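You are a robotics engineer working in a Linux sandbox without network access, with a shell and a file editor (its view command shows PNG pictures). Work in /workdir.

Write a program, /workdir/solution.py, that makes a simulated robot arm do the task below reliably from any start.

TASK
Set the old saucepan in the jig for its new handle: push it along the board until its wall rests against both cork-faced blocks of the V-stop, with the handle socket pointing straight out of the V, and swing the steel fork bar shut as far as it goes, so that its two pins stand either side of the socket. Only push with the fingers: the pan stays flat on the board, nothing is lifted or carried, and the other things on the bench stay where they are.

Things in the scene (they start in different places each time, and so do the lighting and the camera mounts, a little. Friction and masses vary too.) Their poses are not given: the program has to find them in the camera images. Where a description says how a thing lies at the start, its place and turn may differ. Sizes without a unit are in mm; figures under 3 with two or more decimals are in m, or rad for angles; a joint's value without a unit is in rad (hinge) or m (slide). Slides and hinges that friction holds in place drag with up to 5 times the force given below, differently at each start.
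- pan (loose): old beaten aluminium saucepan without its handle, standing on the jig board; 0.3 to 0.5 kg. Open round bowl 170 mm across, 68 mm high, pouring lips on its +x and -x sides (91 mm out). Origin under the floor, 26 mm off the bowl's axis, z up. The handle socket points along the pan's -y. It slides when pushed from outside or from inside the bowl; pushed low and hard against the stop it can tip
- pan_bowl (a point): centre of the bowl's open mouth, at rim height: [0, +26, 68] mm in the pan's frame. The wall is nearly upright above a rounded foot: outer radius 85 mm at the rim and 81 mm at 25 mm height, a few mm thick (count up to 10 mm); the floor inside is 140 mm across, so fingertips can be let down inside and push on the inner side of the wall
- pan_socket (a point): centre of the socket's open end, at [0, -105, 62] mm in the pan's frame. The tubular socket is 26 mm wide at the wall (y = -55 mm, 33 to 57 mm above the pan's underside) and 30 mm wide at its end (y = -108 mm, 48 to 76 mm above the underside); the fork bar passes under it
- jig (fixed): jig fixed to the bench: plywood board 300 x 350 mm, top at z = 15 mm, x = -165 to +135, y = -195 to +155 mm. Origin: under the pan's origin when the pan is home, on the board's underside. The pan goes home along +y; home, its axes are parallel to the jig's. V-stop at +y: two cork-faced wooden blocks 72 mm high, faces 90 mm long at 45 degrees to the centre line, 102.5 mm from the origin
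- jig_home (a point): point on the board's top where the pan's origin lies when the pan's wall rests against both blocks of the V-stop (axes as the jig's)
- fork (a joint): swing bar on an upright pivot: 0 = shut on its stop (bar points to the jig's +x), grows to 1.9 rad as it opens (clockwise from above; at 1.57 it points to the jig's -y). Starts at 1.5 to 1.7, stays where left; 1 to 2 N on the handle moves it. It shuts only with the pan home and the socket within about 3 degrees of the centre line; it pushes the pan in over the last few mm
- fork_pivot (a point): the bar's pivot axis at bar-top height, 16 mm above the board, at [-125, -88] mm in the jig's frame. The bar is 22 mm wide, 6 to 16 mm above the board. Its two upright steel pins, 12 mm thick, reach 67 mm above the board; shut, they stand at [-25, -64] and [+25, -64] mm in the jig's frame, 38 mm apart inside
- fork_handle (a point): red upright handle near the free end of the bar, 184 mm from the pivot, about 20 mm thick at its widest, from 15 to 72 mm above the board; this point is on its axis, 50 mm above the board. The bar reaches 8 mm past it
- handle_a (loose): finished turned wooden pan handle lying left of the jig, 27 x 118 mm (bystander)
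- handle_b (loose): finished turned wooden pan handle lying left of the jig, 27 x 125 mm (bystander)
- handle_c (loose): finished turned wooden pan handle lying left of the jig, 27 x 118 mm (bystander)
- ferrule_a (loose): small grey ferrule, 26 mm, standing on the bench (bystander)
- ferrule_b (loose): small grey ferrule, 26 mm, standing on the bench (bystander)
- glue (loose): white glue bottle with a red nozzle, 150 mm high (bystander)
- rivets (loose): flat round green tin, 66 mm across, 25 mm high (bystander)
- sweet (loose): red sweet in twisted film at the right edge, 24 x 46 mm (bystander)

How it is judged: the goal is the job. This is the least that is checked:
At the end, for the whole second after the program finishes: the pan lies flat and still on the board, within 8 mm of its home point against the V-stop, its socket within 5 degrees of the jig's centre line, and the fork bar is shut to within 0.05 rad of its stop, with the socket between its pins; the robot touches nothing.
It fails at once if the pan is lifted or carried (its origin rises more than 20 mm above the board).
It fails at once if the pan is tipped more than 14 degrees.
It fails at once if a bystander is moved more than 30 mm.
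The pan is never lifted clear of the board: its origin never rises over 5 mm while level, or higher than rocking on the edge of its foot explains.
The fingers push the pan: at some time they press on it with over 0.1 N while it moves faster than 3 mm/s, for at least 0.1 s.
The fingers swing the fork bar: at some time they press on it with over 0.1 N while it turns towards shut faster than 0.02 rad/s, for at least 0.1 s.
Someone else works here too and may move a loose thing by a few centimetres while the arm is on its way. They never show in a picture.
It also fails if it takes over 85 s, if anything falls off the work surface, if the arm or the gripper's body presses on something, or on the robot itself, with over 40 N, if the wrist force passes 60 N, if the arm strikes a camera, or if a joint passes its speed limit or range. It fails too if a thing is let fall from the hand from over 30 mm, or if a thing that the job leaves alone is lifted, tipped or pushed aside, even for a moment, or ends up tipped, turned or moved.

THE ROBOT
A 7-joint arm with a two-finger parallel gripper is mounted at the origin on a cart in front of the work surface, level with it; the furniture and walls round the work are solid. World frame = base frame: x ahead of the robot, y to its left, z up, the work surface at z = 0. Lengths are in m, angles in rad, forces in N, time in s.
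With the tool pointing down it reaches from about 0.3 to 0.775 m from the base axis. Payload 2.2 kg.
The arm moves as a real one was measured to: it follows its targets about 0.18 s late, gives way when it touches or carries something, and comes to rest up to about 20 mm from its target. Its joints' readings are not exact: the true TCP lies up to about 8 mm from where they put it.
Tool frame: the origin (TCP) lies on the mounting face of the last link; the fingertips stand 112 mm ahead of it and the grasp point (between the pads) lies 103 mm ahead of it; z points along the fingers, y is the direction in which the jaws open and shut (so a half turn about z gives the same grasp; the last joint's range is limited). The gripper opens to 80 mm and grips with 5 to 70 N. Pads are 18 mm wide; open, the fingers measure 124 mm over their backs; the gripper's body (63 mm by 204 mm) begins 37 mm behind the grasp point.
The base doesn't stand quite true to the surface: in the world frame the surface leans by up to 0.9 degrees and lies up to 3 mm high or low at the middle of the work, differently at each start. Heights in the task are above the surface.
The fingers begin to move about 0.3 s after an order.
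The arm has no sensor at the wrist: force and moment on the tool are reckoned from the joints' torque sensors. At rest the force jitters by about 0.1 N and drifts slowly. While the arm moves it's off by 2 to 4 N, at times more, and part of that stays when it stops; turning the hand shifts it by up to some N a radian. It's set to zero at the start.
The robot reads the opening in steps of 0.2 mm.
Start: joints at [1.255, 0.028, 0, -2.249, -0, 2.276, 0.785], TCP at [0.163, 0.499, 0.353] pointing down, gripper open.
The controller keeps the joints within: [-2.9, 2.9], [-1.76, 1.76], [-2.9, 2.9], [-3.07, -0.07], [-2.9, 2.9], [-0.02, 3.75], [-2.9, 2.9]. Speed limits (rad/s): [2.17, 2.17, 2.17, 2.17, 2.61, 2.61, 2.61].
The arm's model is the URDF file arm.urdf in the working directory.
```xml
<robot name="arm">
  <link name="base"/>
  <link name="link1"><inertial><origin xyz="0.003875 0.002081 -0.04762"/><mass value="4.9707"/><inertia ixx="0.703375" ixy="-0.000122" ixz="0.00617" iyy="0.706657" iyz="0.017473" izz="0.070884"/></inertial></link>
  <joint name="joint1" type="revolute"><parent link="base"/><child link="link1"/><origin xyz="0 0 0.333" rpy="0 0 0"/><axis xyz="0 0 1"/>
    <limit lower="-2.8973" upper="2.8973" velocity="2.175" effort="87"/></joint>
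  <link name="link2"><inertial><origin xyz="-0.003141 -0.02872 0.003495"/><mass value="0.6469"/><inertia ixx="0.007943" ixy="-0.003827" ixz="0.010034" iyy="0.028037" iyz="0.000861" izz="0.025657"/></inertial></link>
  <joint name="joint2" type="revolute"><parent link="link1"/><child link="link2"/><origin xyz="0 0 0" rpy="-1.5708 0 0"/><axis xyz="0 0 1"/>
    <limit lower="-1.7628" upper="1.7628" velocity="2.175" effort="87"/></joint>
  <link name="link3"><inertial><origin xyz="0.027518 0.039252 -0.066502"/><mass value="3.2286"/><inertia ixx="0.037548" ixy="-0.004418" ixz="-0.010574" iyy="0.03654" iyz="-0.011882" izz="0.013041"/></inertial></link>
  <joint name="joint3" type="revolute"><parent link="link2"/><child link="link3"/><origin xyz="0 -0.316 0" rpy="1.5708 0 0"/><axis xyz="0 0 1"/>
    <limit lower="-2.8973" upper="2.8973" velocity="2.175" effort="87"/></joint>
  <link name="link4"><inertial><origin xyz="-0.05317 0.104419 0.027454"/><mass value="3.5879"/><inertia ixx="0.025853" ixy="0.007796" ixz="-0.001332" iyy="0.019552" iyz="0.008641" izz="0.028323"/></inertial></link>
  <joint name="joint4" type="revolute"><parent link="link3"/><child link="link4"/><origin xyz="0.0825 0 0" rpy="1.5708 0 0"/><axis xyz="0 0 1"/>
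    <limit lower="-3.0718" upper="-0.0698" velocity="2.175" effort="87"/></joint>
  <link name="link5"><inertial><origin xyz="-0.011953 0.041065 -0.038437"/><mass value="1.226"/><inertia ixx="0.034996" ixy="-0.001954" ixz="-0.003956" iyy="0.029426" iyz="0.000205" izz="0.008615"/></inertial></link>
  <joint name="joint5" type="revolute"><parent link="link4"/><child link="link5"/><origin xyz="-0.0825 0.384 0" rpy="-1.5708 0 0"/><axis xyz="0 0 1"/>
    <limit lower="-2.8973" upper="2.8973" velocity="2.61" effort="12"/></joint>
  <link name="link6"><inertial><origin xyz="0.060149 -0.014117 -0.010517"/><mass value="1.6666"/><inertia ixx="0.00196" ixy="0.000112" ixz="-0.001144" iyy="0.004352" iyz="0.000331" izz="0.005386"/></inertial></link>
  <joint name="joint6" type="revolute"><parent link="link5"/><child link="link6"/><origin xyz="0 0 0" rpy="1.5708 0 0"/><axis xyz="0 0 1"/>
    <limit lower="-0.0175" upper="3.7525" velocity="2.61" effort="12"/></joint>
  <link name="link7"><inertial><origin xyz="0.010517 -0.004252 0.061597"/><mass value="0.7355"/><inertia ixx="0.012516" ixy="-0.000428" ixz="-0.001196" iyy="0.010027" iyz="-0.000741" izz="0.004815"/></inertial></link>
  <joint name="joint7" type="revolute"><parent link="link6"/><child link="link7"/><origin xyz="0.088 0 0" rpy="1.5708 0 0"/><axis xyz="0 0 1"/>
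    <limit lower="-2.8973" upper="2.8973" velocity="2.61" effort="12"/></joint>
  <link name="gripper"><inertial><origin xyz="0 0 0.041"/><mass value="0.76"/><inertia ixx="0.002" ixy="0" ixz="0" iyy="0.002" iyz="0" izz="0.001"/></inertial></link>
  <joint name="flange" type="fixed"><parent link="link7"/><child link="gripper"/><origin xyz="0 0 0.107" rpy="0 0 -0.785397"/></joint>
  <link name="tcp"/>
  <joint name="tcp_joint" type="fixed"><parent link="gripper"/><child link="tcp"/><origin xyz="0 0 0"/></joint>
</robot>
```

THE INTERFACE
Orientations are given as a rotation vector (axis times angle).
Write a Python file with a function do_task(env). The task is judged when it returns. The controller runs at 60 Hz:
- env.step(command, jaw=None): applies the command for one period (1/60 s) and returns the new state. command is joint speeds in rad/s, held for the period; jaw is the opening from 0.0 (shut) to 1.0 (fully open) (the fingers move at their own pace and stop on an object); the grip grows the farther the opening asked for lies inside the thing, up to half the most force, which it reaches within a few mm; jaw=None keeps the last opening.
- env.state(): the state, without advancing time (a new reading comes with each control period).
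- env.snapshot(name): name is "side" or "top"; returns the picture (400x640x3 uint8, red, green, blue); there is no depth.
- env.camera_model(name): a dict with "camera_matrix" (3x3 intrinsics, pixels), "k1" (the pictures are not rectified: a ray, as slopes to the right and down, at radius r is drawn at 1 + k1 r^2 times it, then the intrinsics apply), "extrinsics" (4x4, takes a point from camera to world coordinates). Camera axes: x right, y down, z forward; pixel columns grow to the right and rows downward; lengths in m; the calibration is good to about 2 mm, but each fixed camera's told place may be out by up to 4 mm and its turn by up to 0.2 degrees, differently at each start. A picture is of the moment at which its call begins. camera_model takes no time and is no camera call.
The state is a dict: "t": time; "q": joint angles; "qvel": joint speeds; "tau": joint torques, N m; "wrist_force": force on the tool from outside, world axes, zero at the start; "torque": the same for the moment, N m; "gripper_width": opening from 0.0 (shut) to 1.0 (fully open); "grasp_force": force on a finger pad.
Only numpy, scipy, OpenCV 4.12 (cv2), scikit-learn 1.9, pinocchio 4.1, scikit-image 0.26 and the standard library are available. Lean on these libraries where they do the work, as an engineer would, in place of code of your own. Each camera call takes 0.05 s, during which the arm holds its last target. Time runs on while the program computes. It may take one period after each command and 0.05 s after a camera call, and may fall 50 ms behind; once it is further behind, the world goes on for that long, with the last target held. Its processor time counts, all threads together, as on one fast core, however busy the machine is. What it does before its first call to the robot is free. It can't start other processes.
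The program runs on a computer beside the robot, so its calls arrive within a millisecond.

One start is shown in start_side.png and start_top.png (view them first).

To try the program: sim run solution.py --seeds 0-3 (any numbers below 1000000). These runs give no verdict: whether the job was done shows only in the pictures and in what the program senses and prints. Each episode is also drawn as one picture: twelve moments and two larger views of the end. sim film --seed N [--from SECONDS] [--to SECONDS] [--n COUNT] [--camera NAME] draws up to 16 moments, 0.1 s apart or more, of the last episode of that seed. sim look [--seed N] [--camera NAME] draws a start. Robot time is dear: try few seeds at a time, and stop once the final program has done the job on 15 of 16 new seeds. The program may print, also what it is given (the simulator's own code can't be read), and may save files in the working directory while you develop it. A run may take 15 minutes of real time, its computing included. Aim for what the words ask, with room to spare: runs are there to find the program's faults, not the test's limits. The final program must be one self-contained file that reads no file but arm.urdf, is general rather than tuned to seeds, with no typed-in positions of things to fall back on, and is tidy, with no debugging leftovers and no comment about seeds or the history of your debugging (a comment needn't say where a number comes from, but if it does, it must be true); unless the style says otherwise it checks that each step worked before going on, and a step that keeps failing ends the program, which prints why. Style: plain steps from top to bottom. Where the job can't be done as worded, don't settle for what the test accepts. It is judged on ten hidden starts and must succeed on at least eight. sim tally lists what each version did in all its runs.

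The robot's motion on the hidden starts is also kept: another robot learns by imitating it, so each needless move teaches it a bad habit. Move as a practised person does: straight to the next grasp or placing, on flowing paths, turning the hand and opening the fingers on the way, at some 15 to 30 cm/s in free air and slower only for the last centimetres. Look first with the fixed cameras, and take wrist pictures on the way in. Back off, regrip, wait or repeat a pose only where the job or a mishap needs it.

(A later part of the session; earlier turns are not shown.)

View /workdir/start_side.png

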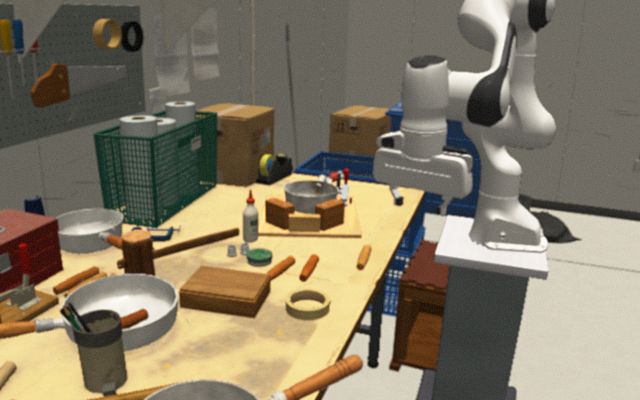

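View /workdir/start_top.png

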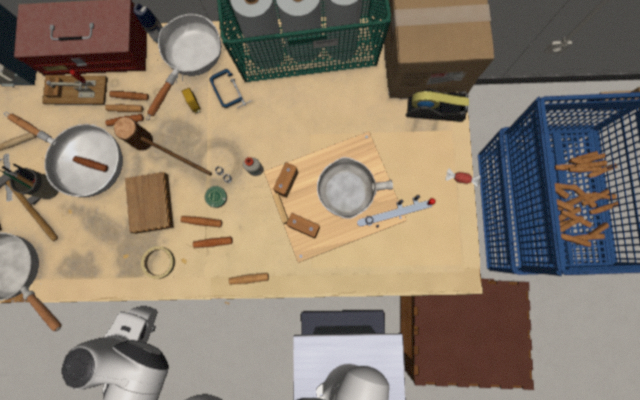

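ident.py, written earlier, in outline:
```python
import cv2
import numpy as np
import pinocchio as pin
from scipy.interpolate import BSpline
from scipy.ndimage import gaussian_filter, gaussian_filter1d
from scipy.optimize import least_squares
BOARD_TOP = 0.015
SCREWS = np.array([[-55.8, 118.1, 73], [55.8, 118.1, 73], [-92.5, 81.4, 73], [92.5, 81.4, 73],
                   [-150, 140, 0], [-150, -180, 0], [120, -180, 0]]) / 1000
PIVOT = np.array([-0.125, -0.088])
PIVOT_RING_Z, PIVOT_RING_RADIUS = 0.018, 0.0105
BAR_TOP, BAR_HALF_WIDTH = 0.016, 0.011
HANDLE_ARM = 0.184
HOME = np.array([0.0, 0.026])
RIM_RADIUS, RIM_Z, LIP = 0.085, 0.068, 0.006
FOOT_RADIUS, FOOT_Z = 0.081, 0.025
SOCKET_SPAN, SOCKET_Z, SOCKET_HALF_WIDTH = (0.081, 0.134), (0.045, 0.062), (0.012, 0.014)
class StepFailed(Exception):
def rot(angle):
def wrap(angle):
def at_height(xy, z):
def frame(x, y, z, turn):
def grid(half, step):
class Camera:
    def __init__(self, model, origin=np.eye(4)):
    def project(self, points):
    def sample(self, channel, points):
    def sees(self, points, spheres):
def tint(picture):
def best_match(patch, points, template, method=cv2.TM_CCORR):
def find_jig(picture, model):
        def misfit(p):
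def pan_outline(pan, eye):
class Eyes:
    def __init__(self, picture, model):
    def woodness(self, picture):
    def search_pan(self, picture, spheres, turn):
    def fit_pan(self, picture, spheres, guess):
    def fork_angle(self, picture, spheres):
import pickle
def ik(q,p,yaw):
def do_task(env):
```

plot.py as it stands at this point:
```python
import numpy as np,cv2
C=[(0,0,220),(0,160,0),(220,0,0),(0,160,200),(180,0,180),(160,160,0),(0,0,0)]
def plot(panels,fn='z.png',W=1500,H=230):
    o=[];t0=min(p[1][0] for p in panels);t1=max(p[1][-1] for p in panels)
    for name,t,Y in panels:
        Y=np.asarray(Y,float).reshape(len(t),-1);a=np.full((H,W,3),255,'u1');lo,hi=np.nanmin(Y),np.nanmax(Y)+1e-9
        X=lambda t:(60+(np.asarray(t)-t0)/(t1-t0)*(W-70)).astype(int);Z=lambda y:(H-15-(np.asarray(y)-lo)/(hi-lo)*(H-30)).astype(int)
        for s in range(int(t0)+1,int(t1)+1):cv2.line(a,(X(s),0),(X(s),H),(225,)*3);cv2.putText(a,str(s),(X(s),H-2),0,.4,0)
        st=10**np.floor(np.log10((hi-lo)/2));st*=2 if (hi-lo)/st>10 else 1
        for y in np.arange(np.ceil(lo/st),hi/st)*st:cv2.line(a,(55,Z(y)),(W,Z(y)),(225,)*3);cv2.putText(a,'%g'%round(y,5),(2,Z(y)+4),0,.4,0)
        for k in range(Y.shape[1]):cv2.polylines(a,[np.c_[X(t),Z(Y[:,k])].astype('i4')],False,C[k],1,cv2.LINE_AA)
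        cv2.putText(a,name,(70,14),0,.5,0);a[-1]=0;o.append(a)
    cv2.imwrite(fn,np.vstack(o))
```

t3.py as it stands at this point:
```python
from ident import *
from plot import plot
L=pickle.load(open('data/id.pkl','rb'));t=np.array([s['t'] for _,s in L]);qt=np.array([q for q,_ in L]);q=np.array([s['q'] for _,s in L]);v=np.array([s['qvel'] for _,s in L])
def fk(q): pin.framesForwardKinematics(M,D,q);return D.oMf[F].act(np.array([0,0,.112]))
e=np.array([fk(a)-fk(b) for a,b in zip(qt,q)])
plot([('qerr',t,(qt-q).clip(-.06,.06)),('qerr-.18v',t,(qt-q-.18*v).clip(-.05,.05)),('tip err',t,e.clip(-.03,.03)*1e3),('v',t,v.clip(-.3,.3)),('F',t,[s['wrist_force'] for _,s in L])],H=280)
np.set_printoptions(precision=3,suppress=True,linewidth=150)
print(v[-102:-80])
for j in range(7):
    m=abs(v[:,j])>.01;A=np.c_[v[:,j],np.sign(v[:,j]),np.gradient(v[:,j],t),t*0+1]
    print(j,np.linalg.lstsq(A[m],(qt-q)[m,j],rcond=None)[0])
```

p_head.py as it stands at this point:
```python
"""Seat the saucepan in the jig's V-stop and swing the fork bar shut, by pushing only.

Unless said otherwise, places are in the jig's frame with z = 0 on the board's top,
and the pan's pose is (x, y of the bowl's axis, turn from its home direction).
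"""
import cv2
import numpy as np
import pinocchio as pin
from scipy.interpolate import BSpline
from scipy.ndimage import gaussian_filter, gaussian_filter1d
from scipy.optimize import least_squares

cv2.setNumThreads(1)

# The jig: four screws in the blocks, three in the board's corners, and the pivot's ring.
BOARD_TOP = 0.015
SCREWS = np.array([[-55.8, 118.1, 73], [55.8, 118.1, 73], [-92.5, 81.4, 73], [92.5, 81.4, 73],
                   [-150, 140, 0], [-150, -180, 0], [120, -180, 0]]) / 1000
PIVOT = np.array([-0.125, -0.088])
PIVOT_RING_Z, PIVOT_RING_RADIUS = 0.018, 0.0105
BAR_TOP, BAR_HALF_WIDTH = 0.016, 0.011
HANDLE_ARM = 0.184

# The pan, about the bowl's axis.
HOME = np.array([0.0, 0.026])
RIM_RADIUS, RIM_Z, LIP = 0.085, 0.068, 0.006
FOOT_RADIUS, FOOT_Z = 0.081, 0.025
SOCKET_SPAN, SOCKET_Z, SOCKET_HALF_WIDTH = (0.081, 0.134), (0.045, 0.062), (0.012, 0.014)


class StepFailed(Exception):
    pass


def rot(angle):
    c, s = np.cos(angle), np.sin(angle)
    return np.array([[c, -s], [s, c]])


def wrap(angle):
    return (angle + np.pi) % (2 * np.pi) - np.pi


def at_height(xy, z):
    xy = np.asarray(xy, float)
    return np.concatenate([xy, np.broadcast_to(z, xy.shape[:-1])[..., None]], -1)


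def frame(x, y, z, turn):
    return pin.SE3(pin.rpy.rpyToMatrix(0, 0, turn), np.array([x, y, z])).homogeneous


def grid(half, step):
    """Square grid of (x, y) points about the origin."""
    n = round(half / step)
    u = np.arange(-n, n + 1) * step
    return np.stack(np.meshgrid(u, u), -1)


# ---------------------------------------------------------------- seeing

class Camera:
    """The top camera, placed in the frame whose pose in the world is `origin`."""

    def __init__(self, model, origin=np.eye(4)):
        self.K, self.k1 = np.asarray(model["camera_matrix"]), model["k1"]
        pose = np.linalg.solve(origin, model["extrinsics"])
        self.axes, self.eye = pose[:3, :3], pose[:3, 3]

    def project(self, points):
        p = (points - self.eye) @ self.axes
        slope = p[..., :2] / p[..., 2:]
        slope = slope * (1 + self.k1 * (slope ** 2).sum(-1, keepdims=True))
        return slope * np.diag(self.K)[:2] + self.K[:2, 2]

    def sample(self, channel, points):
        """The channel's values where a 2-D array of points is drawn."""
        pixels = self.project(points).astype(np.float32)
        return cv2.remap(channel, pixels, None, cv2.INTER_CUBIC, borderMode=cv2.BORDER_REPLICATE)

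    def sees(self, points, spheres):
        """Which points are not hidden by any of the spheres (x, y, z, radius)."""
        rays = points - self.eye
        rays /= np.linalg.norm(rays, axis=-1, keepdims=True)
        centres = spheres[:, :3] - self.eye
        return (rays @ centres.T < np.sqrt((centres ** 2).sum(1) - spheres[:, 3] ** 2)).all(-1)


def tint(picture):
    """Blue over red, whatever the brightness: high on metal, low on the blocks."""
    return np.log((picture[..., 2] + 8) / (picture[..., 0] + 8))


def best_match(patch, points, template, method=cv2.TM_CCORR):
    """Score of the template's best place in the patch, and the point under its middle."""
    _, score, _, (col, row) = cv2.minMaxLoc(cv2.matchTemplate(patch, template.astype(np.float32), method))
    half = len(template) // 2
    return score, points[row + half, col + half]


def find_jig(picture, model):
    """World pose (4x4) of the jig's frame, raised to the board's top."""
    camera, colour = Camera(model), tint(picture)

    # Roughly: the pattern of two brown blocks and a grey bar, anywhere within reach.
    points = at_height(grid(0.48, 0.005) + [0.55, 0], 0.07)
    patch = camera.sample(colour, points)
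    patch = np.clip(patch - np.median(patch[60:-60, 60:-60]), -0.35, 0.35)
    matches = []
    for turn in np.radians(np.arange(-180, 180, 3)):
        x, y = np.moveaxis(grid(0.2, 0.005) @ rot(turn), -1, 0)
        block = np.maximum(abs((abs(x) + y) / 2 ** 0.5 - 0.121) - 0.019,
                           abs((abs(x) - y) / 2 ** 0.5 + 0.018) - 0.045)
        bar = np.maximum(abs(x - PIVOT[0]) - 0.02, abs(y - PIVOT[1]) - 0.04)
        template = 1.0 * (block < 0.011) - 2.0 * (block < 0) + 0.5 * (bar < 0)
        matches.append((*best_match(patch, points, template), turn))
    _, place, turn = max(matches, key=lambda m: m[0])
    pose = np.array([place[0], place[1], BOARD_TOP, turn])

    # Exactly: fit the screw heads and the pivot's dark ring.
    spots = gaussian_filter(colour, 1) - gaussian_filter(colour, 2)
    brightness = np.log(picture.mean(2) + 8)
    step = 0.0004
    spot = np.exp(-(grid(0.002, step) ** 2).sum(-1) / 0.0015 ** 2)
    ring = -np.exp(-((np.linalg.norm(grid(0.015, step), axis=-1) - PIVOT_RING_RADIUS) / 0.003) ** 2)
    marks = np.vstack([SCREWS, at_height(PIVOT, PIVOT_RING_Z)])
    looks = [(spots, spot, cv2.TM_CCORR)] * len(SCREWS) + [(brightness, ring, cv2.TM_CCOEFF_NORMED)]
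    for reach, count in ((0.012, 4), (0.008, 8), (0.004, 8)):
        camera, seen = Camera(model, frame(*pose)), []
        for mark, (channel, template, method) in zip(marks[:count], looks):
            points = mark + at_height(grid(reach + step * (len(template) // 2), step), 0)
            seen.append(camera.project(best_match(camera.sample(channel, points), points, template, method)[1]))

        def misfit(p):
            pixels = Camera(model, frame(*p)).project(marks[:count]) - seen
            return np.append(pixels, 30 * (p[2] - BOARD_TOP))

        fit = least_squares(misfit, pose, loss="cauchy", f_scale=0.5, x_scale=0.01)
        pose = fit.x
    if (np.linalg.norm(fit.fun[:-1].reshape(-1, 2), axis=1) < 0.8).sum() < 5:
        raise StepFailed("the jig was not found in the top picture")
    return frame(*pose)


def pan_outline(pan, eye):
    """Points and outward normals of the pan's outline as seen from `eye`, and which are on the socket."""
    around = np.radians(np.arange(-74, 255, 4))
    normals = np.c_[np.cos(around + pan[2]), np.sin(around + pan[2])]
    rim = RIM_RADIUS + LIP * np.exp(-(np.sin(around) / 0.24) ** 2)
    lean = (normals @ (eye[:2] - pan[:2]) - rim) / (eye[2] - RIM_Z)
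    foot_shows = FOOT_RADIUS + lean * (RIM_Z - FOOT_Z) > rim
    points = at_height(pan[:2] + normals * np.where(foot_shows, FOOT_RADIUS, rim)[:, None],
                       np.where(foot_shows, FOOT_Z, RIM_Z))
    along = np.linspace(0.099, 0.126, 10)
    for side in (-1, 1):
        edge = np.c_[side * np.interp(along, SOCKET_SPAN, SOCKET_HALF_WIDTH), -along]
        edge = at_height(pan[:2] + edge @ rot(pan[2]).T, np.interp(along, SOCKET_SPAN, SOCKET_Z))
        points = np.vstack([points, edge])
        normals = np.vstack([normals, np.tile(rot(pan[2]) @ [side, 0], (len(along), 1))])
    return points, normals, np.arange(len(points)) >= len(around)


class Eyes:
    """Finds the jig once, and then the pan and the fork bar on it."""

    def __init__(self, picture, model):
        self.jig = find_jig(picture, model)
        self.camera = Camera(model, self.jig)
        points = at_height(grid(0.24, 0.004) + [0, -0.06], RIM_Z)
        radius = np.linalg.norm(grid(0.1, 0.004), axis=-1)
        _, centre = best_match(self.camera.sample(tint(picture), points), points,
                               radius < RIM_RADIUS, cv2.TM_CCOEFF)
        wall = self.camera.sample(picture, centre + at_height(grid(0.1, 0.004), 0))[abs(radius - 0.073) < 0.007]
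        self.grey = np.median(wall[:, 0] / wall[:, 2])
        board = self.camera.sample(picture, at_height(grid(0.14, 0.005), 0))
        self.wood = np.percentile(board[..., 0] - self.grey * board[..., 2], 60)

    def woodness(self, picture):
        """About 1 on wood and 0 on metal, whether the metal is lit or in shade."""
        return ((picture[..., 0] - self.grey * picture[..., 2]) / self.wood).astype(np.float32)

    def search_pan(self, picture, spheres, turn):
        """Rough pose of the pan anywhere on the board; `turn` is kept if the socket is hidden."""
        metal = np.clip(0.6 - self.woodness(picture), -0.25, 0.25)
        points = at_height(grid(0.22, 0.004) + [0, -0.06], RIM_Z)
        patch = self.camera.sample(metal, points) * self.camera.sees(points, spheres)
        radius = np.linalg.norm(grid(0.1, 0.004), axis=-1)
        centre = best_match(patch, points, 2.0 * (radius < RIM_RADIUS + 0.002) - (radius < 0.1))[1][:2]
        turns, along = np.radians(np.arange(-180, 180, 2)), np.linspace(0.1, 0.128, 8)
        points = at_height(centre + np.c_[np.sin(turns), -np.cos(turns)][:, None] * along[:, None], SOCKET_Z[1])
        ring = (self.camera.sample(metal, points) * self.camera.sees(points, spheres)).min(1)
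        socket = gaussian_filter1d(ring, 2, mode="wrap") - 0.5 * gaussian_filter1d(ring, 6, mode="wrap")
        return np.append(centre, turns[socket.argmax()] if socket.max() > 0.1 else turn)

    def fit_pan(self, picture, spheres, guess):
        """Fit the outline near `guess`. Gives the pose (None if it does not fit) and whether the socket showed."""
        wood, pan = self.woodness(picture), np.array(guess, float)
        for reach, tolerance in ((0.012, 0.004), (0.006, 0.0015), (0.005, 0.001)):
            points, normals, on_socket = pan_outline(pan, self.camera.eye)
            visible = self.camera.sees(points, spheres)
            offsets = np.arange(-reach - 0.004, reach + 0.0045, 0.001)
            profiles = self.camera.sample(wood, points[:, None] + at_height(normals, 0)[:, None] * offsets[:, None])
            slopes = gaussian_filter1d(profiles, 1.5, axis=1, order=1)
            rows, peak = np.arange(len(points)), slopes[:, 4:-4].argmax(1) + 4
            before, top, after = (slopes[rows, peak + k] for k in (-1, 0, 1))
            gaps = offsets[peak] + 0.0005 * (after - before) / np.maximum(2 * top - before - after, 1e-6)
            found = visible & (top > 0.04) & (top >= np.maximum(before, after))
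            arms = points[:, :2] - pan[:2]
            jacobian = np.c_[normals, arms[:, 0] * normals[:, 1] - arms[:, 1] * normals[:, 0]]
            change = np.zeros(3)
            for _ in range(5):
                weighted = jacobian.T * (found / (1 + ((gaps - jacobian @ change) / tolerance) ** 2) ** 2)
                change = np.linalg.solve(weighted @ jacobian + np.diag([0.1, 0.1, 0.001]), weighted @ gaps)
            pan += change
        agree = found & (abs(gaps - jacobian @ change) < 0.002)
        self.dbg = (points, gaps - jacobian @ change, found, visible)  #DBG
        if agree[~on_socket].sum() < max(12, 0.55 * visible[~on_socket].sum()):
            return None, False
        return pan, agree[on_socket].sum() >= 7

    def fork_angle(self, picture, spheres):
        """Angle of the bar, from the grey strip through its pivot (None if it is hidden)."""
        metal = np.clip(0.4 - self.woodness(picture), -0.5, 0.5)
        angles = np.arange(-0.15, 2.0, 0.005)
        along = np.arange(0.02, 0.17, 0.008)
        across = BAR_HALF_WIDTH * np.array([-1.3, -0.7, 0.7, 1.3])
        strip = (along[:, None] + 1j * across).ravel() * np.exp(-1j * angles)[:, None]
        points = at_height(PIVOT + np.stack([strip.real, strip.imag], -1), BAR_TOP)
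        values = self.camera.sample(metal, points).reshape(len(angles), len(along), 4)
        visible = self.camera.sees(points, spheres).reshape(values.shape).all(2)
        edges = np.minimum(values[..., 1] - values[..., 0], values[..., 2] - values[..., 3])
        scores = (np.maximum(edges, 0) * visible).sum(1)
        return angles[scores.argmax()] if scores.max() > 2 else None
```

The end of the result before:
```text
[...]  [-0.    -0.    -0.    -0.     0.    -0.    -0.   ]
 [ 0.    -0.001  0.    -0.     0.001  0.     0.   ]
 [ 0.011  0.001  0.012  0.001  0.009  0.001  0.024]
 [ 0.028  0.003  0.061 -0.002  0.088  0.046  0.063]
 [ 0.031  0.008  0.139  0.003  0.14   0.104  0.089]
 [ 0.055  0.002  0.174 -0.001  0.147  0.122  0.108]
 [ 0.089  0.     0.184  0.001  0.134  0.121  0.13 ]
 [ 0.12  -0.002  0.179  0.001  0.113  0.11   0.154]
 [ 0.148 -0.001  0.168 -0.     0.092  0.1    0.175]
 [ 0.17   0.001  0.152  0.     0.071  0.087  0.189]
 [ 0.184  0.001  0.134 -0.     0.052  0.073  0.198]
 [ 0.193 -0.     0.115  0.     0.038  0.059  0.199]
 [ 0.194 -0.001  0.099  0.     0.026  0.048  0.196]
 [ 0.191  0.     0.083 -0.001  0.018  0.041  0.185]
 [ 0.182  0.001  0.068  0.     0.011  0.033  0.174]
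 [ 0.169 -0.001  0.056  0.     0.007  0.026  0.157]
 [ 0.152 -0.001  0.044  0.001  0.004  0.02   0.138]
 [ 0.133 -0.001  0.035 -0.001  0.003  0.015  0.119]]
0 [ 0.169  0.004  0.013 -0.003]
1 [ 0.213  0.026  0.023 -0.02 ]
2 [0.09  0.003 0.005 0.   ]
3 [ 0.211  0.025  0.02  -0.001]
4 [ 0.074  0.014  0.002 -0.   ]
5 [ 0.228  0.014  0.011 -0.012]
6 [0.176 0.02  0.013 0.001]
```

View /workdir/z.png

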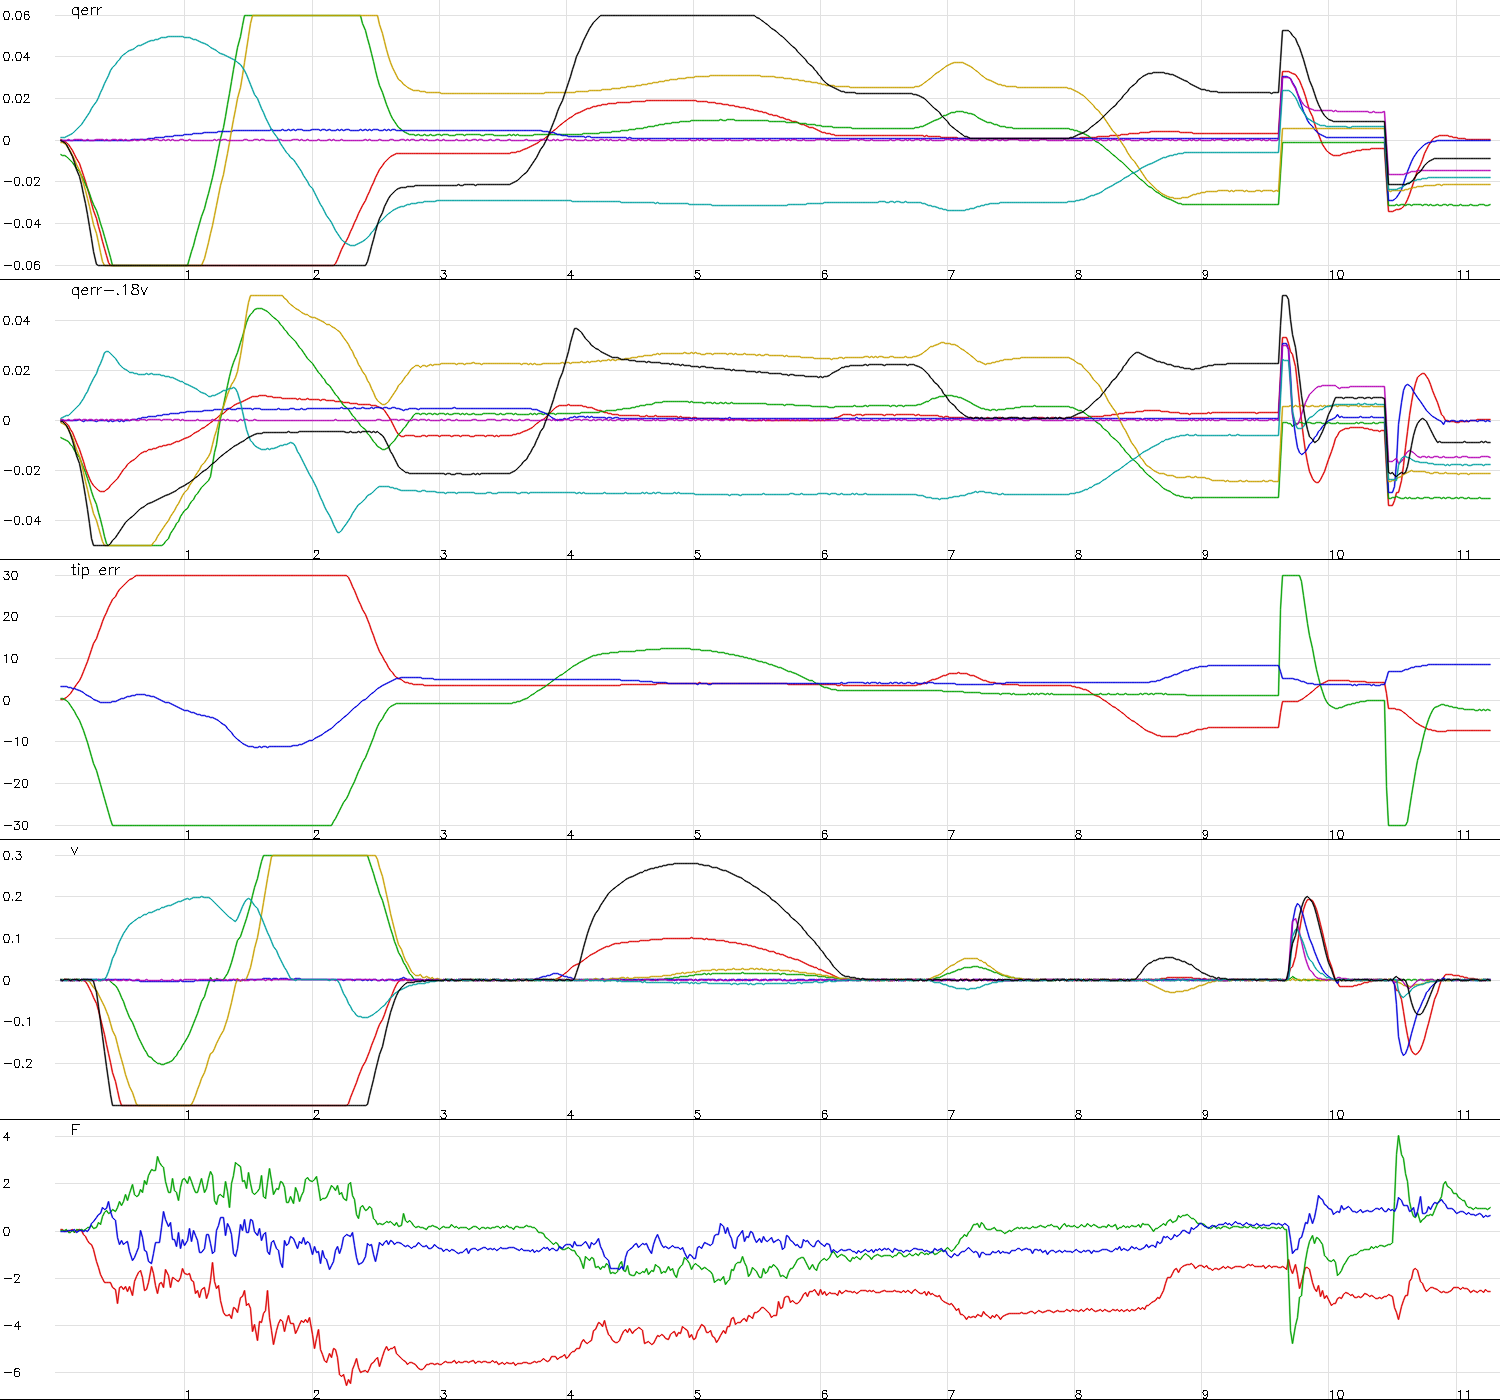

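```bash
cd /workdir; cat > armfit.py <<'E'
from ident import *
def simstep(P,q,v,qt,Fe=np.zeros(6)):
    J=pin.computeFrameJacobian(M,D,q,F,pin.LOCAL_WORLD_ALIGNED)
    K=J.T@(np.repeat(P[0:2],3)[:,None]*J)+np.diag(P[4:11]);B=J.T@(np.repeat(P[2:4],3)[:,None]*J)+np.diag(P[11:18])
    A=pin.crba(M,D,q)+np.eye(7)*P[25];h=1/60;f=P[18:25]
    H=A+h*B+h*h*K*.5;r=A@v+h*(K@(qt-q)-J[2]*P[26]+J.T@Fe);w=v.copy()
    w=np.linalg.solve(H,r)
    for _ in range(8): w=np.linalg.solve(H+np.diag(h*f/np.maximum(abs(w),1e-5)),r)
    return q+h*(w+v)/2,w
if __name__=='__main__':
    L=pickle.load(open('data/id.pkl','rb'));qt=np.array([q for q,_ in L]);Q=np.array([s['q'] for _,s in L])
    P0=np.r_[400,15,37,2,40,30,50,25,35,25,10,4,6,5,5,3,2,1,.7,1,.6,1,.5,.4,.4,.1,2]
    def run(P,d):
        q=Q[0];v=np.zeros(7);o=[]
        for i in range(len(qt)): q,v=simstep(P,q,v,qt[max(0,i-d)]);o.append(q)
        return np.array(o)
    np.set_printoptions(precision=2,suppress=True,linewidth=150)
    for d in(2,3):
        f=least_squares(lambda x:np.r_[(run(P0*np.exp(x),d)-Q).ravel()*1e3,x*8],np.zeros(27),diff_step=1e-3,max_nfev=12)
        print(d,f.fun[:-27].std(),P0*np.exp(f.x));np.save(f'data/P{d}.npy',P0*np.exp(f.x))
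E
time OMP_NUM_THREADS=1 python armfit.py
```

```text
2 1.626363391882496 [489.66  22.72  65.7    3.51  22.72   1.14  46.01  28.29  28.    21.52   7.17   3.91   0.63   6.76   7.88   1.85   1.     1.03   0.34   0.76   0.49
   1.09   1.09   0.72   0.65   0.12   3.82]
3 1.5806323216197944 [559.99  25.21  66.47   3.42  30.57   1.26  40.11  38.11  28.48  24.26   8.71   4.55   0.76   4.92   9.35   1.7    0.65   1.11   0.48   0.9    0.64
   1.41   1.17   0.84   0.74   0.11   4.44]

real	0m31.730s
user	0m31.514s
sys	0m0.112s
```

```bash
cd /workdir; cat > tune.py <<'E'
from armfit import *
from plot import plot
P=np.load('data/P3.npy');Pn=np.r_[500,20,45,2,40,30,50,25,35,25,10,4,6,5,5,3,2,1,P[18:]]
def fk(q):
    pin.framesForwardKinematics(M,D,q);T=D.oMf[F];return np.r_[T.act(np.array([0,0,.1])),np.arctan2(T.rotation[1,0],T.rotation[0,0])]
q=np.array([1.255, 0.028, 0, -2.249, -0, 2.276, 0.785]);x=np.array([.163,.499,.353,1.255]);plan=[]
for y,T in(([.62,0,.25,.3],2.8),([.62,0,.17,.3],.7),([.61,.03,.17,.3],.6),([.59,.1,.17,.2],1.8),([.592,.11,.17,.22],.6),([.592,.11,.17,.22],.6),([.59,.11,.17,.2],.4),([.59,.11,.17,.2],.8)):
    for s in np.linspace(0,1,int(T*60)):
        z=x+(y-x)*s*s*(3-2*s);q=ik(q,z[:3],z[3]);plan.append(q)
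    x=np.array(y)
plan=np.array(plan)
def run(P,kp,ki,ff,ke,d=3):
    q=plan[0].copy();v=np.zeros(7);tg=[q.copy()]*5;I=np.zeros(7);s=np.zeros(7);E=[];ref=q.copy();rv=np.zeros(7)
    for i in range(len(plan)):
        vp=(plan[i]-plan[max(i-1,0)])*60
        ref=plan[max(i-11,0)];e=ref-q
        J=pin.computeFrameJacobian(M,D,q,F,pin.LOCAL_WORLD_ALIGNED);K=J.T@(np.repeat([550,22],3)[:,None]*J)+np.diag([35,15,45,32,30,25,9])
        s+=(np.tanh((vp+ke*e)/.02)-s)*.3
        I+=ki*e.clip(-.01,.01)/60
        want=plan[i]+kp*e+I+ff*np.linalg.solve(K,Pn[18:25]*s)
        tg.append(tg[-1] if i%15<3 and i>150 else tg[-1]+(want-tg[-1])*.6)
        q,v=simstep(P,q,v,tg[-1-d],np.array([0,-2.5*(i>240),0,0,0,0]));E.append((fk(q)-fk(plan[max(i-10,0)]))*[1e3,1e3,1e3,57.3])
    return np.array(E)
pl=[]
for a in[(0,0,0,0),(1,4,0,0),(1.5,6,0,0),(1,4,.8,0),(1,4,.7,2),(1,3,.7,5),(.6,3,.7,4),(1.5,5,.7,3)]:
    E=run(P,*a);E2=run(Pn,*a);print(a,np.sqrt((E[215:]**2).mean(0)).round(2),np.sqrt((E2[215:]**2).mean(0)).round(2));pl.append((str(a),np.arange(len(E))/60,E.clip(-8,8)))
plot(pl,H=190)
E
OMP_NUM_THREADS=1 python tune.py
```

View /workdir/z.png

```text
(0, 0, 0, 0) [3.45 5.93 9.4  1.01] [3.53 5.26 8.44 1.06]
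(1, 4, 0, 0) [2.3  0.79 2.24 0.24] [2.89 1.07 1.85 0.26]
(1.5, 6, 0, 0) [1.68 1.04 1.91 0.25] [ 3.71 18.4   1.69  1.35]
(1, 4, 0.8, 0) [1.03 0.44 1.53 0.15] [1.48 0.86 1.66 0.17]
(1, 4, 0.7, 2) [1.11 0.51 1.48 0.09] [1.55 0.87 1.58 0.11]
(1, 3, 0.7, 5) [1.17 0.7  1.36 0.06] [1.49 0.7  1.29 0.06]
(0.6, 3, 0.7, 4) [1.32 0.66 1.93 0.07] [1.76 0.77 1.64 0.06]
(1.5, 5, 0.7, 3) [0.96 0.53 1.17 0.06] [2.04 8.11 1.61 0.77]
```

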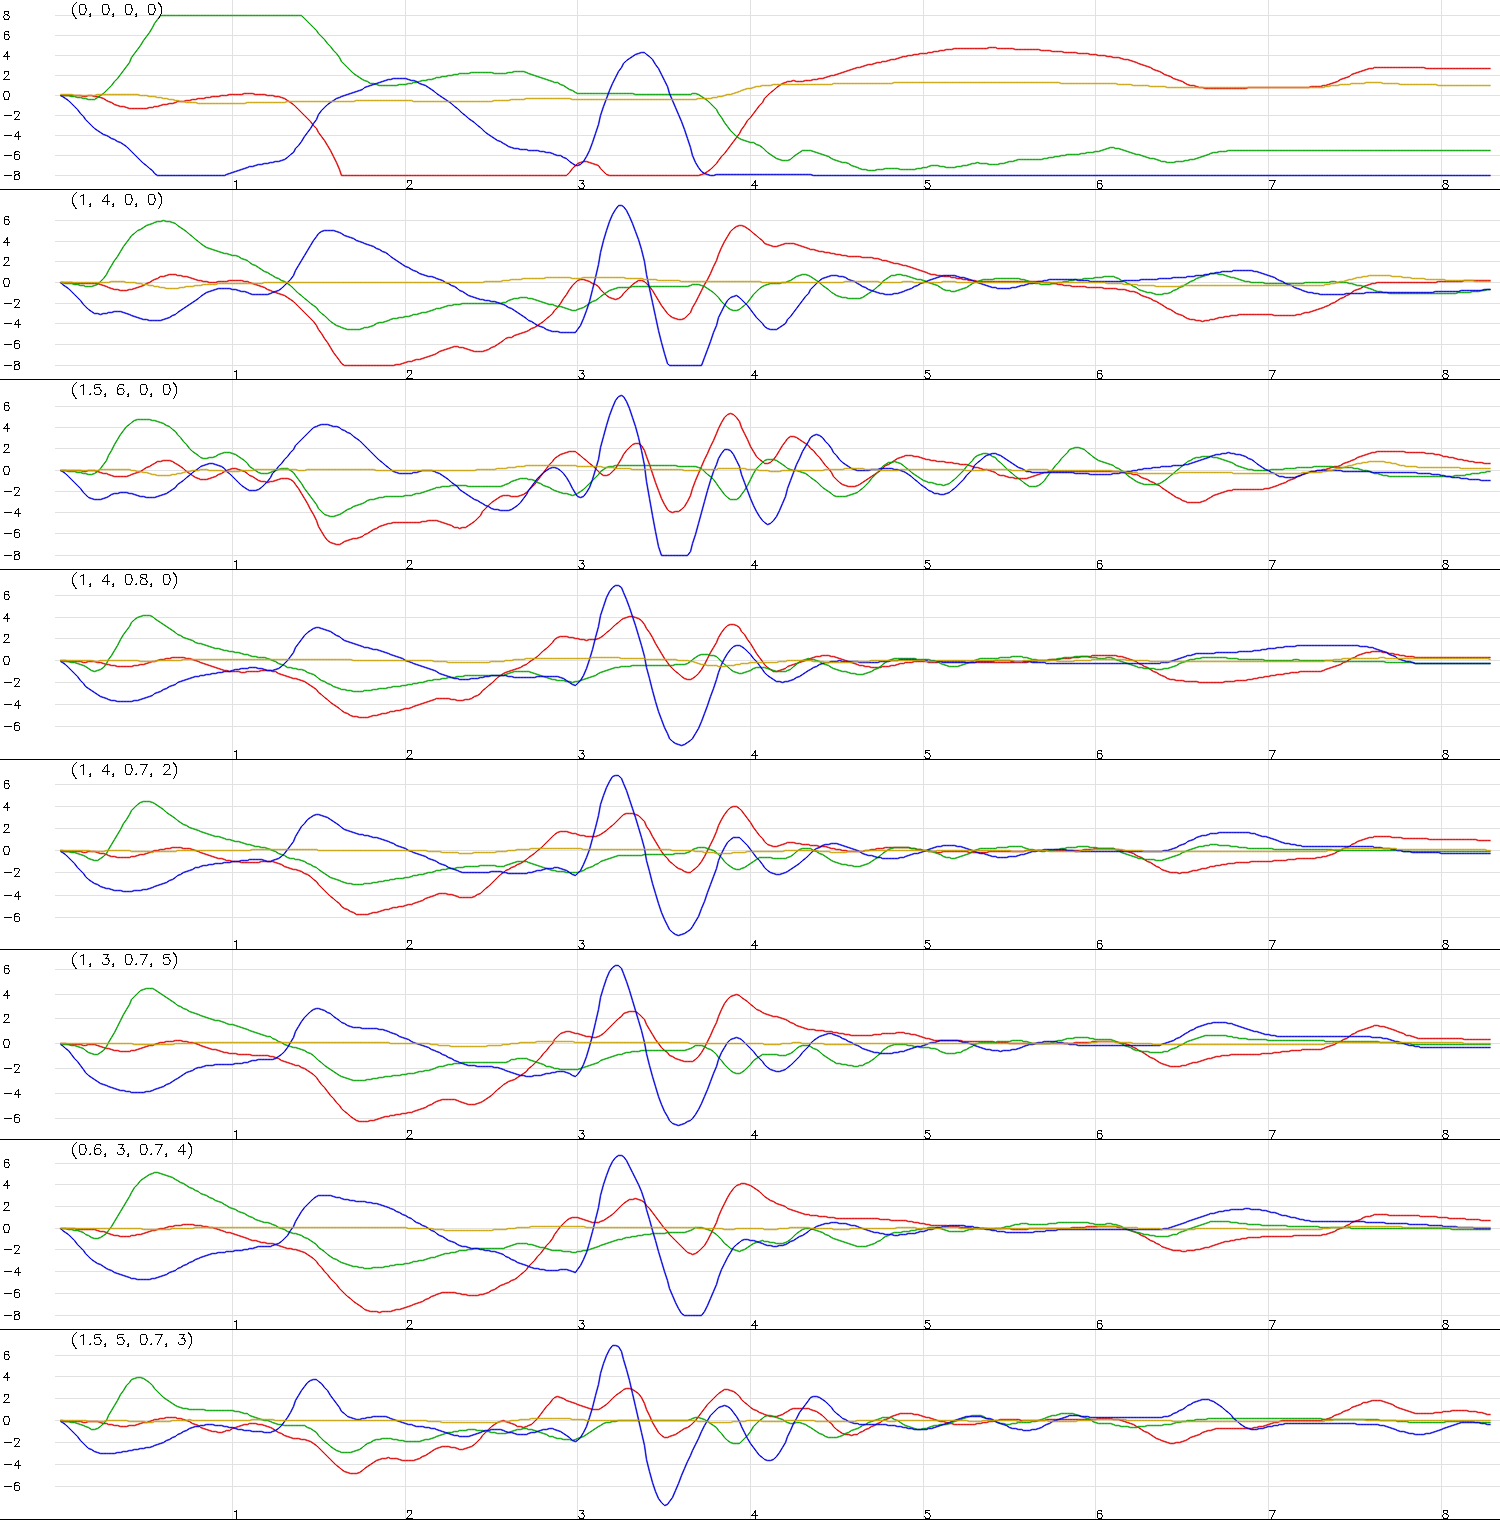

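```bash
cd /workdir; cat > p_arm.py <<'E'


# ---------------------------------------------------------------- moving

PERIOD = 1 / 60
FINGER_LENGTH = 0.112
# A rough model of the arm's springiness and joint friction, to lead each joint over its dead band.
TOOL_STIFFNESS = np.repeat([550.0, 22.0], 3)
JOINT_STIFFNESS = np.array([35.0, 15, 45, 32, 30, 25, 9])
JOINT_FRICTION = np.array([0.35, 0.7, 0.45, 1.05, 0.8, 0.6, 0.55])


class Arm:
    """Steers the downward hand. A hand pose is (x, y, z between the fingertips, turn of the jaws from x)."""

    def __init__(self, env, jig):
        self.env, self.jig = env, pin.SE3(jig)
        self.model = pin.buildModelFromUrdf("arm.urdf")
        self.data, self.tcp = self.model.createData(), self.model.getFrameId("tcp")
        self.state = env.state()
        self.plan, self.target = np.array(self.state["q"]), np.array(self.state["q"])
        self.history = deque([self.plan] * 18, maxlen=18)
        self.trim, self.sliding = np.zeros(7), np.zeros(7)
        self.force = np.zeros(3)
        self.goal = np.zeros(4)
        self.goal = self.hand()

    def tool(self, q):
        pin.framesForwardKinematics(self.model, self.data, q)
        return self.jig.actInv(self.data.oMf[self.tcp])

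    def hand(self):
        """The hand's pose as the joints read it."""
        tool = self.tool(self.state["q"])
        turn = np.arctan2(tool.rotation[1, 1], tool.rotation[0, 1])
        return np.append(tool.act(np.array([0, 0, FINGER_LENGTH])), self.goal[3] + wrap(turn - self.goal[3]))

    def spheres(self):
        """Spheres that cover the hand, wrist and forearm."""
        tool = self.tool(self.state["q"])
        elbow, wrist, last = (self.jig.actInv(self.data.oMi[j]).translation for j in (4, 5, 7))
        chains = [(tool.act(np.array([0, -0.08, z])), tool.act(np.array([0, 0.08, z])), r)
                  for z, r in ((0.01, 0.04), (0.05, 0.034))]
        chains += [(tool.translation, last + [0, 0, 0.06], 0.056), (last, wrist, 0.07), (wrist, elbow, 0.08)]
        return np.vstack([np.c_[np.linspace(a, b, 7), np.full(7, r)] for a, b, r in chains])

    def elapsed(self):
        """Time that the next step has to make up, camera calls included."""
        return min(self.env.state()["t"] - self.state["t"], 0.1) + PERIOD

    def step(self, goal, jaw=None):
        """One control period towards the hand pose `goal`."""
        dt, q = self.elapsed(), self.plan
        wanted = pin.SE3(pin.rpy.rpyToMatrix(np.pi, 0, np.pi / 2 + goal[3]), goal[:3] + [0, 0, FINGER_LENGTH])
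        for _ in range(2):
            miss = pin.log6(self.tool(q).actInv(wanted)).vector
            jacobian = pin.computeFrameJacobian(self.model, self.data, q, self.tcp, pin.LOCAL)
            rows = np.vstack([jacobian, np.eye(7)[2]])
            q = q + np.linalg.solve(rows.T @ rows + 1e-4 * np.eye(7), rows.T @ np.append(miss, -q[2]))
        q = np.clip(q, self.model.lowerPositionLimit + 0.1, self.model.upperPositionLimit - 0.1)

        # The arm follows late, so it is compared with where the plan was a moment ago.
        self.history.extend(np.linspace(self.plan, q, round(dt / PERIOD) + 1)[1:])
        error = np.mean(list(self.history)[:13], 0) - self.env.state()["q"]
        self.trim = np.clip(self.trim + 3 * dt * np.clip(error, -0.01, 0.01), -0.06, 0.06)
        self.sliding += 0.25 * (np.tanh(((q - self.plan) / dt + 2 * error) / 0.02) - self.sliding)
        stiffness = jacobian.T @ (TOOL_STIFFNESS[:, None] * jacobian) + np.diag(JOINT_STIFFNESS)
        target = q + 0.7 * error + self.trim + np.linalg.solve(stiffness, JOINT_FRICTION * self.sliding)
        speeds = 0.5 * (target - self.target) / PERIOD
        speeds /= max(1, np.max(abs(speeds) / (0.8 * self.model.velocityLimit)))

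        self.state = self.env.step(speeds, jaw)
        self.plan, self.target, self.goal = q, self.target + speeds * PERIOD, np.array(goal)
        self.force += 0.3 * (self.jig.rotation.T @ self.state["wrist_force"] - self.force)

    def route(self, corners, speed=0.28, last_speed=0.08, end_speed=0.0):
        """Yield hand poses, period by period, along a rounded path through `corners`."""
        corners = np.array([self.goal, *corners], float)
        weights = [1, 1, 1, 0.17]
        controls = [corners[0]]
        for a, b in zip(corners, corners[1:]):
            count = max(1, round(np.linalg.norm((b - a) * weights) / 0.04))
            controls.extend(np.linspace(a, b, count + 1)[1:])
        degree = min(2, len(controls) - 1)
        knots = np.pad(np.linspace(0, 1, len(controls) - degree + 1), degree, mode="edge")
        path = BSpline(knots, controls, degree)(np.linspace(0, 1, 300))
        steps = np.diff(path, axis=0) * weights
        lengths = np.linalg.norm(steps, axis=1) + 1e-9
        along = np.cumsum(lengths) - lengths / 2
        bend = np.linalg.norm(np.gradient(steps / lengths[:, None], along, axis=0), axis=1) + 1e-6
        left = lengths.sum() - along
        caps = np.minimum.reduce([np.where(left < 0.015, last_speed, speed) ** 2, 0.9 / bend,
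                                  1.4 * along, end_speed ** 2 + left])
        speeds = np.sqrt((caps + 1.2 * abs(along - along[:, None])).min(1))
        times = np.append(0, np.cumsum(lengths / speeds))
        t = 0.0
        while t < times[-1]:
            t += self.elapsed()
            yield np.array([np.interp(t, times, column) for column in path.T])
E
sed -i 's/^import cv2$/from collections import deque\n\nimport cv2/' p_head.py
cat > p_dev.py <<'E'

import pickle, traceback
class Rec:
    def __init__(s,e): s.e=e;s.log=[];s.pics=[];s.state=e.state;s.camera_model=e.camera_model
    def step(s,c,jaw=None):
        r=s.e.step(c,jaw);s.log.append([c,r]);return r
    def snapshot(s,n):
        st=s.e.state();p=s.e.snapshot(n);s.pics.append((n,st,p));return p
_do=do_task;_step=Arm.step
def _s(self,goal,*a,**k):
    _step(self,goal,*a,**k);self.env.log[-1]+=[self.goal.copy(),self.hand(),self.force.copy()]
Arm.step=_s
def dbg(arm,*a): print("%.2f"%arm.state['t'],*[(np.asarray(x)*([1e3]*(len(x)-1)+[57.3])).round(1) if isinstance(x,np.ndarray) else x for x in a])
def do_task(env):
    np.set_printoptions(suppress=True)
    r=Rec(env)
    try: _do(r)
    except Exception: print(traceback.format_exc())
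    r.snapshot('top');r.snapshot('side');m=env.camera_model('top');k="%d"%(m['extrinsics'][0][3]*1e6)
    pickle.dump(dict(log=r.log,pics=r.pics,top=m,side=env.camera_model('side')),open('data/r%s.pkl'%k,'wb'));print('log',k)
E
cat > p_exp.py <<'E'

def do_task(env):
    pic=env.snapshot("top").astype('f4');eyes=Eyes(pic,env.camera_model("top"));arm=Arm(env,eyes.jig)
    pan,_=eyes.fit_pan(pic,arm.spheres(),eyes.search_pan(pic,arm.spheres(),0));dbg(arm,pan)
    Z=.042;xy=pan[:2]+rot(pan[2])@[0,.012]
    for g in arm.route([[*(xy+[-.1,.15]),.19,pan[2]],[*xy,.11,pan[2]],[*xy,Z,pan[2]]]): arm.step(g,1)
    p0=pan.copy();off=np.array([0,.012,0]);want=np.array([0,.043,0]);L=HOME[1]-pan[1];s=0;tl=0;t0=arm.state['t']
    while s<L+.003:
        if arm.state['t']-tl>.25:
            tl=arm.state['t'];h=arm.hand();sp=arm.spheres();pic=env.snapshot('top').astype('f4')
            moved=np.linalg.norm(pan[:2]-p0[:2])>.003
            guess=np.r_[h[:2]-rot(h[3])@want[:2],h[3]-want[2]] if moved else pan
            p,sk=eyes.fit_pan(pic,sp,guess)
            if p is not None:
                pan=p
                if np.linalg.norm(pan[:2]-p0[:2])>.003: want=np.r_[(h[:2]-pan[:2])@rot(h[3]),np.clip(h[3]-pan[2],-.6,.6)]
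            dbg(arm,p,sk,'grip',want,'hand',h,'F',list(map(float,arm.force.round(1))))
        dt=arm.elapsed();off+=np.clip((want-off)*4,[-.05,-.05,-.3],[.05,.05,.3])*dt
        if arm.state['t']-t0>.5: s+=dt*np.clip((L-s)*1.5,.01,.035)
        u=min(1,s/(L-.012));k=(1-u)**1.4;th=p0[2]*k+off[2]
        arm.step(np.r_[np.array([p0[0]*k,p0[1]+s])+rot(th)@off[:2],Z,th])
    for _ in range(12): arm.step(arm.goal)
    dbg(arm,list(arm.force.round(1)))
    g=arm.goal
    for g in arm.route([g+[0,-.01,.005,0],g+[0,-.01,.06,0],g+[0,.1,.13,0]]): arm.step(g)
    for _ in range(12): arm.step(arm.goal)
    dbg(arm,*eyes.fit_pan(env.snapshot('top').astype('f4'),arm.spheres(),pan))
E
cat p_head.py p_arm.py p_exp.py p_dev.py > exp.py; sim run exp.py --seeds 0,2,7
```

```text
seed 0: ran (10.82 s, 0.09 s of it while the program computed)
  peaks (forces smoothed over 0.04 s; joint_speed as a share of its limit): {'wrist_N': 5.93, 'joint_speed': 0.49}
  printed:
    0.14 [ 50.2 -63.5  47.1]
    3.48 None False grip [ 0. 43.  0.] hand [ 41.7 -53.8  45.9  47.4] F [-10.6, -2.2, 1.0]
    3.74 None False grip [ 0. 43.  0.] hand [ 41.2 -53.7  37.9  47.3] F [-11.0, -2.1, 0.4]
    4.01 [ 48.6 -62.7  46.6] True grip [ 0. 43.  0.] hand [ 33.8 -44.3  39.9  47.1] F [-9.3, -3.7, -0.1]
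    4.28 [ 40.4 -56.6  46.6] False grip [ 4.9 29.4 -2.4] hand [ 23.4 -32.1  40.8  44.2] F [-7.7, -3.6, -0.9]
    4.54 [ 31.1 -46.   38.3] False grip [ 5.8 29.7 -2.4] hand [ 18.4 -18.6  41.4  35.9] F [-8.6, -3.9, -0.8]
    4.81 [ 26.8 -38.9  29.8] False grip [ 6.3 29.7 -2.4] hand [18.7 -9.7 41.4 27.4] F [-8.3, -2.9, -0.6]
    5.08 [ 23.4 -33.   15.1] True grip [ 6.5 30.3  4.9] hand [19.1 -2.3 42.1 20.1] F [-7.4, -3.0, -1.2]
    5.34 [ 19.5 -21.6  10.3] True grip [ 6.4 30.1  5. ] hand [17.7  9.2 42.2 15.3] F [-6.1, -2.6, -0.5]
    5.61 [ 11.9 -13.6   8.7] True grip [ 6.5 30.4  4.8] hand [11.2 17.5 42.1 13.4] F [-4.9, -2.3, -0.7]
    5.88 [ 6.4 -4.1  5.4] True grip [ 6.1 30.9  4.7] hand [ 7.  27.4 42.4 10.1] F [-4.7, -2.2, -0.7]
    6.14 [3.  4.9 1.5] True grip [ 6.4 31.   5.1] hand [ 5.8 36.4 42.3  6.6] F [-4.3, -2.0, -0.4]
    6.41 [ 0.6 11.9 -0. ] True grip [ 6.5 31.3  4.8] hand [ 4.4 43.6 42.3  4.8] F [-3.7, -2.2, 0.0]
    6.67 [ 0.3 15.9 -0. ] True grip [ 6.5 31.1  4.8] hand [ 4.1 47.4 42.3  4.8] F [-4.2, -2.3, 0.8]
    6.94 [ 0.2 19.7 -0.2] True grip [ 6.2 31.4  4.9] hand [ 3.8 51.5 42.3  4.8] F [-4.5, -1.8, 1.0]
    7.21 [ 0.  21.6 -0.1] True grip [ 6.2 31.5  5. ] hand [ 3.6 53.5 42.3  4.8] F [-4.8, -1.9, 1.1]
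    7.47 [-0.2 24.7  0.2] True grip [ 6.3 31.6  4.7] hand [ 3.3 56.7 42.3  4.9] F [-4.3, -3.4, 0.7]
    7.88 [np.float64(-3.0), np.float64(-5.8), np.float64(-0.1)]
    9.38 [ 0.3 25.1  0.2] True
    log 335013
seed 2: ran (10.92 s, 0.08 s of it while the program computed)
  peaks (forces smoothed over 0.04 s; joint_speed as a share of its limit): {'wrist_N': 15.54, 'joint_speed': 0.4}
  printed:
    0.13 [ 34.7 -56.5 -89.8]
    3.77 None False grip [ 0. 43.  0.] hand [ 49.  -54.7  45.2 -89.6] F [-1.9, -1.7, 1.5]
    4.03 None False grip [ 0. 43.  0.] hand [ 50.8 -55.3  38.  -89.7] F [-2.7, -1.3, 1.1]
    4.30 None False grip [ 0. 43.  0.] hand [ 62.8 -57.5  43.7 -89.7] F [-4.0, -1.7, 1.9]
    4.57 None False grip [ 0. 43.  0.] hand [ 72.1 -54.   42.2 -84.5] F [-1.6, -3.6, 2.9]
    4.83 None False grip [ 0. 43.  0.] hand [ 73.9 -27.1  40.3 -68. ] F [0.7, -4.3, 1.7]
    5.10 None False grip [ 0. 43.  0.] hand [ 62.3  -6.8  40.4 -52.8] F [1.1, -2.5, -0.6]
    5.37 None False grip [ 0. 43.  0.] hand [ 49.8   7.2  42.6 -38.9] F [0.4, -2.7, -0.1]
    5.63 None False grip [ 0. 43.  0.] hand [ 37.   24.1  43.  -26.1] F [1.1, -1.9, -0.1]
    5.90 None False grip [ 0. 43.  0.] hand [ 23.7  35.1  44.7 -15.1] F [1.7, -1.9, 0.5]
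    6.17 None False grip [ 0. 43.  0.] hand [11.8 46.1 45.3 -6.1] F [2.3, -1.2, 0.2]
    6.43 None False grip [ 0. 43.  0.] hand [ 2.8 54.3 44.9 -0.6] F [2.9, -2.3, 0.4]
    6.70 None False grip [ 0. 43.  0.] hand [ 1.  57.7 44.7  0.3] F [1.0, -3.4, 1.5]
    6.97 None False grip [ 0. 43.  0.] hand [ 1.  61.4 44.8  0.5] F [0.5, -4.3, 2.2]
    7.23 None False grip [ 0. 43.  0.] hand [ 0.9 62.1 44.7  0.1] F [-0.1, -5.5, 3.5]
    7.50 None False grip [ 0. 43.  0.] hand [ 0.9 62.9 44.6 -0.1] F [-0.9, -7.5, 5.1]
    7.97 [np.float64(-2.6), np.float64(-12.9), np.float64(8.0)]
    9.47 None False
    log 317731
seed 7: ran (10.83 s, 0.08 s of it while the program computed)
  peaks (forces smoothed over 0.04 s; joint_speed as a share of its limit): {'wrist_N': 6.54, 'joint_speed': 0.3}
  printed:
    0.13 [ 26.8 -67.9 -18.8]
    3.37 None False grip [ 0. 43.  0.] hand [ 32.9 -53.8  45.6 -18.5] F [0.4, 0.6, 0.9]
    3.63 None False grip [ 0. 43.  0.] hand [ 33.5 -54.3  40.2 -18.7] F [-0.6, 0.1, 0.5]
    3.90 [ 25.9 -61.8 -23.9] True grip [ 4.3 23.   5. ] hand [ 37.4 -41.3  42.6 -18.9] F [-1.0, -2.3, -0.7]
    4.15 [ 24.7 -54.  -22.2] False grip [ 7.  28.6  5. ] hand [ 39.8 -28.8  42.5 -17.2] F [-0.0, -0.6, 0.7]
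    4.42 [ 24.4 -54.1 -16.4] False grip [ 4.8 25.2  5. ] hand [ 34.2 -30.3  37.5 -11.4] F [0.2, 0.3, 0.4]
    4.68 None False grip [ 4.8 25.2  5. ] hand [ 30.  -21.1  43.2  -7.6] F [1.1, -0.3, -0.5]
    4.95 None False grip [ 4.8 25.2  5. ] hand [ 23.6 -10.4  43.3  -4.7] F [1.2, -0.6, 2.2]
    5.22 None False grip [ 4.8 25.2  5. ] hand [17.5 -4.3 43.1 -2.2] F [0.8, -1.1, 2.8]
    5.48 None False grip [ 4.8 25.2  5. ] hand [12.4  7.9 43.   0. ] F [0.1, -1.2, 2.2]
    5.75 None False grip [ 4.8 25.2  5. ] hand [ 8.7 16.1 43.   1.9] F [0.2, -1.3, 2.6]
    6.02 None False grip [ 4.8 25.2  5. ] hand [ 5.5 25.4 42.9  3.6] F [-0.0, -1.5, 3.2]
    6.28 [-1.1  1.2 -0.5] False grip [ 7.2 33.9  5. ] hand [ 3.4 35.5 42.9  4.5] F [-0.6, -1.2, 3.7]
    6.55 [-0.8  6.8 -0. ] False grip [ 6.8 33.6  5. ] hand [ 3.  40.9 42.9  5. ] F [-0.9, -1.9, 5.0]
    6.82 [-1.8 17.7  0.4] False grip [ 7.2 33.8  5. ] hand [ 2.2 52.  42.9  5.4] F [-0.0, -1.6, 5.4]
    7.08 [-1.9 20.5  0.2] False grip [ 7.  33.8  5. ] hand [ 2.1 54.8 43.   5.2] F [-0.4, -1.8, 4.5]
    7.35 [-1.6 22.4  0.1] False grip [ 7.  33.9  5. ] hand [ 2.4 56.8 43.   5.1] F [-0.4, -1.9, 4.2]
    7.62 [ 0.2 24.9  0.1] False grip [ 6.6 34.2  5. ] hand [ 3.7 59.6 43.   5.1] F [-1.0, -2.4, 5.2]
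    7.88 [np.float64(-0.1), np.float64(-4.3), np.float64(5.3)]
    9.38 [ 0.3 25.3  0.1] False
    log 328514
seed 0 drawn, picture: /workdir/pics/film_12_0.png
seed 2 drawn, picture: /workdir/pics/film_12_2.png
seed 7 drawn, picture: /workdir/pics/film_12_7.png
3 run
```

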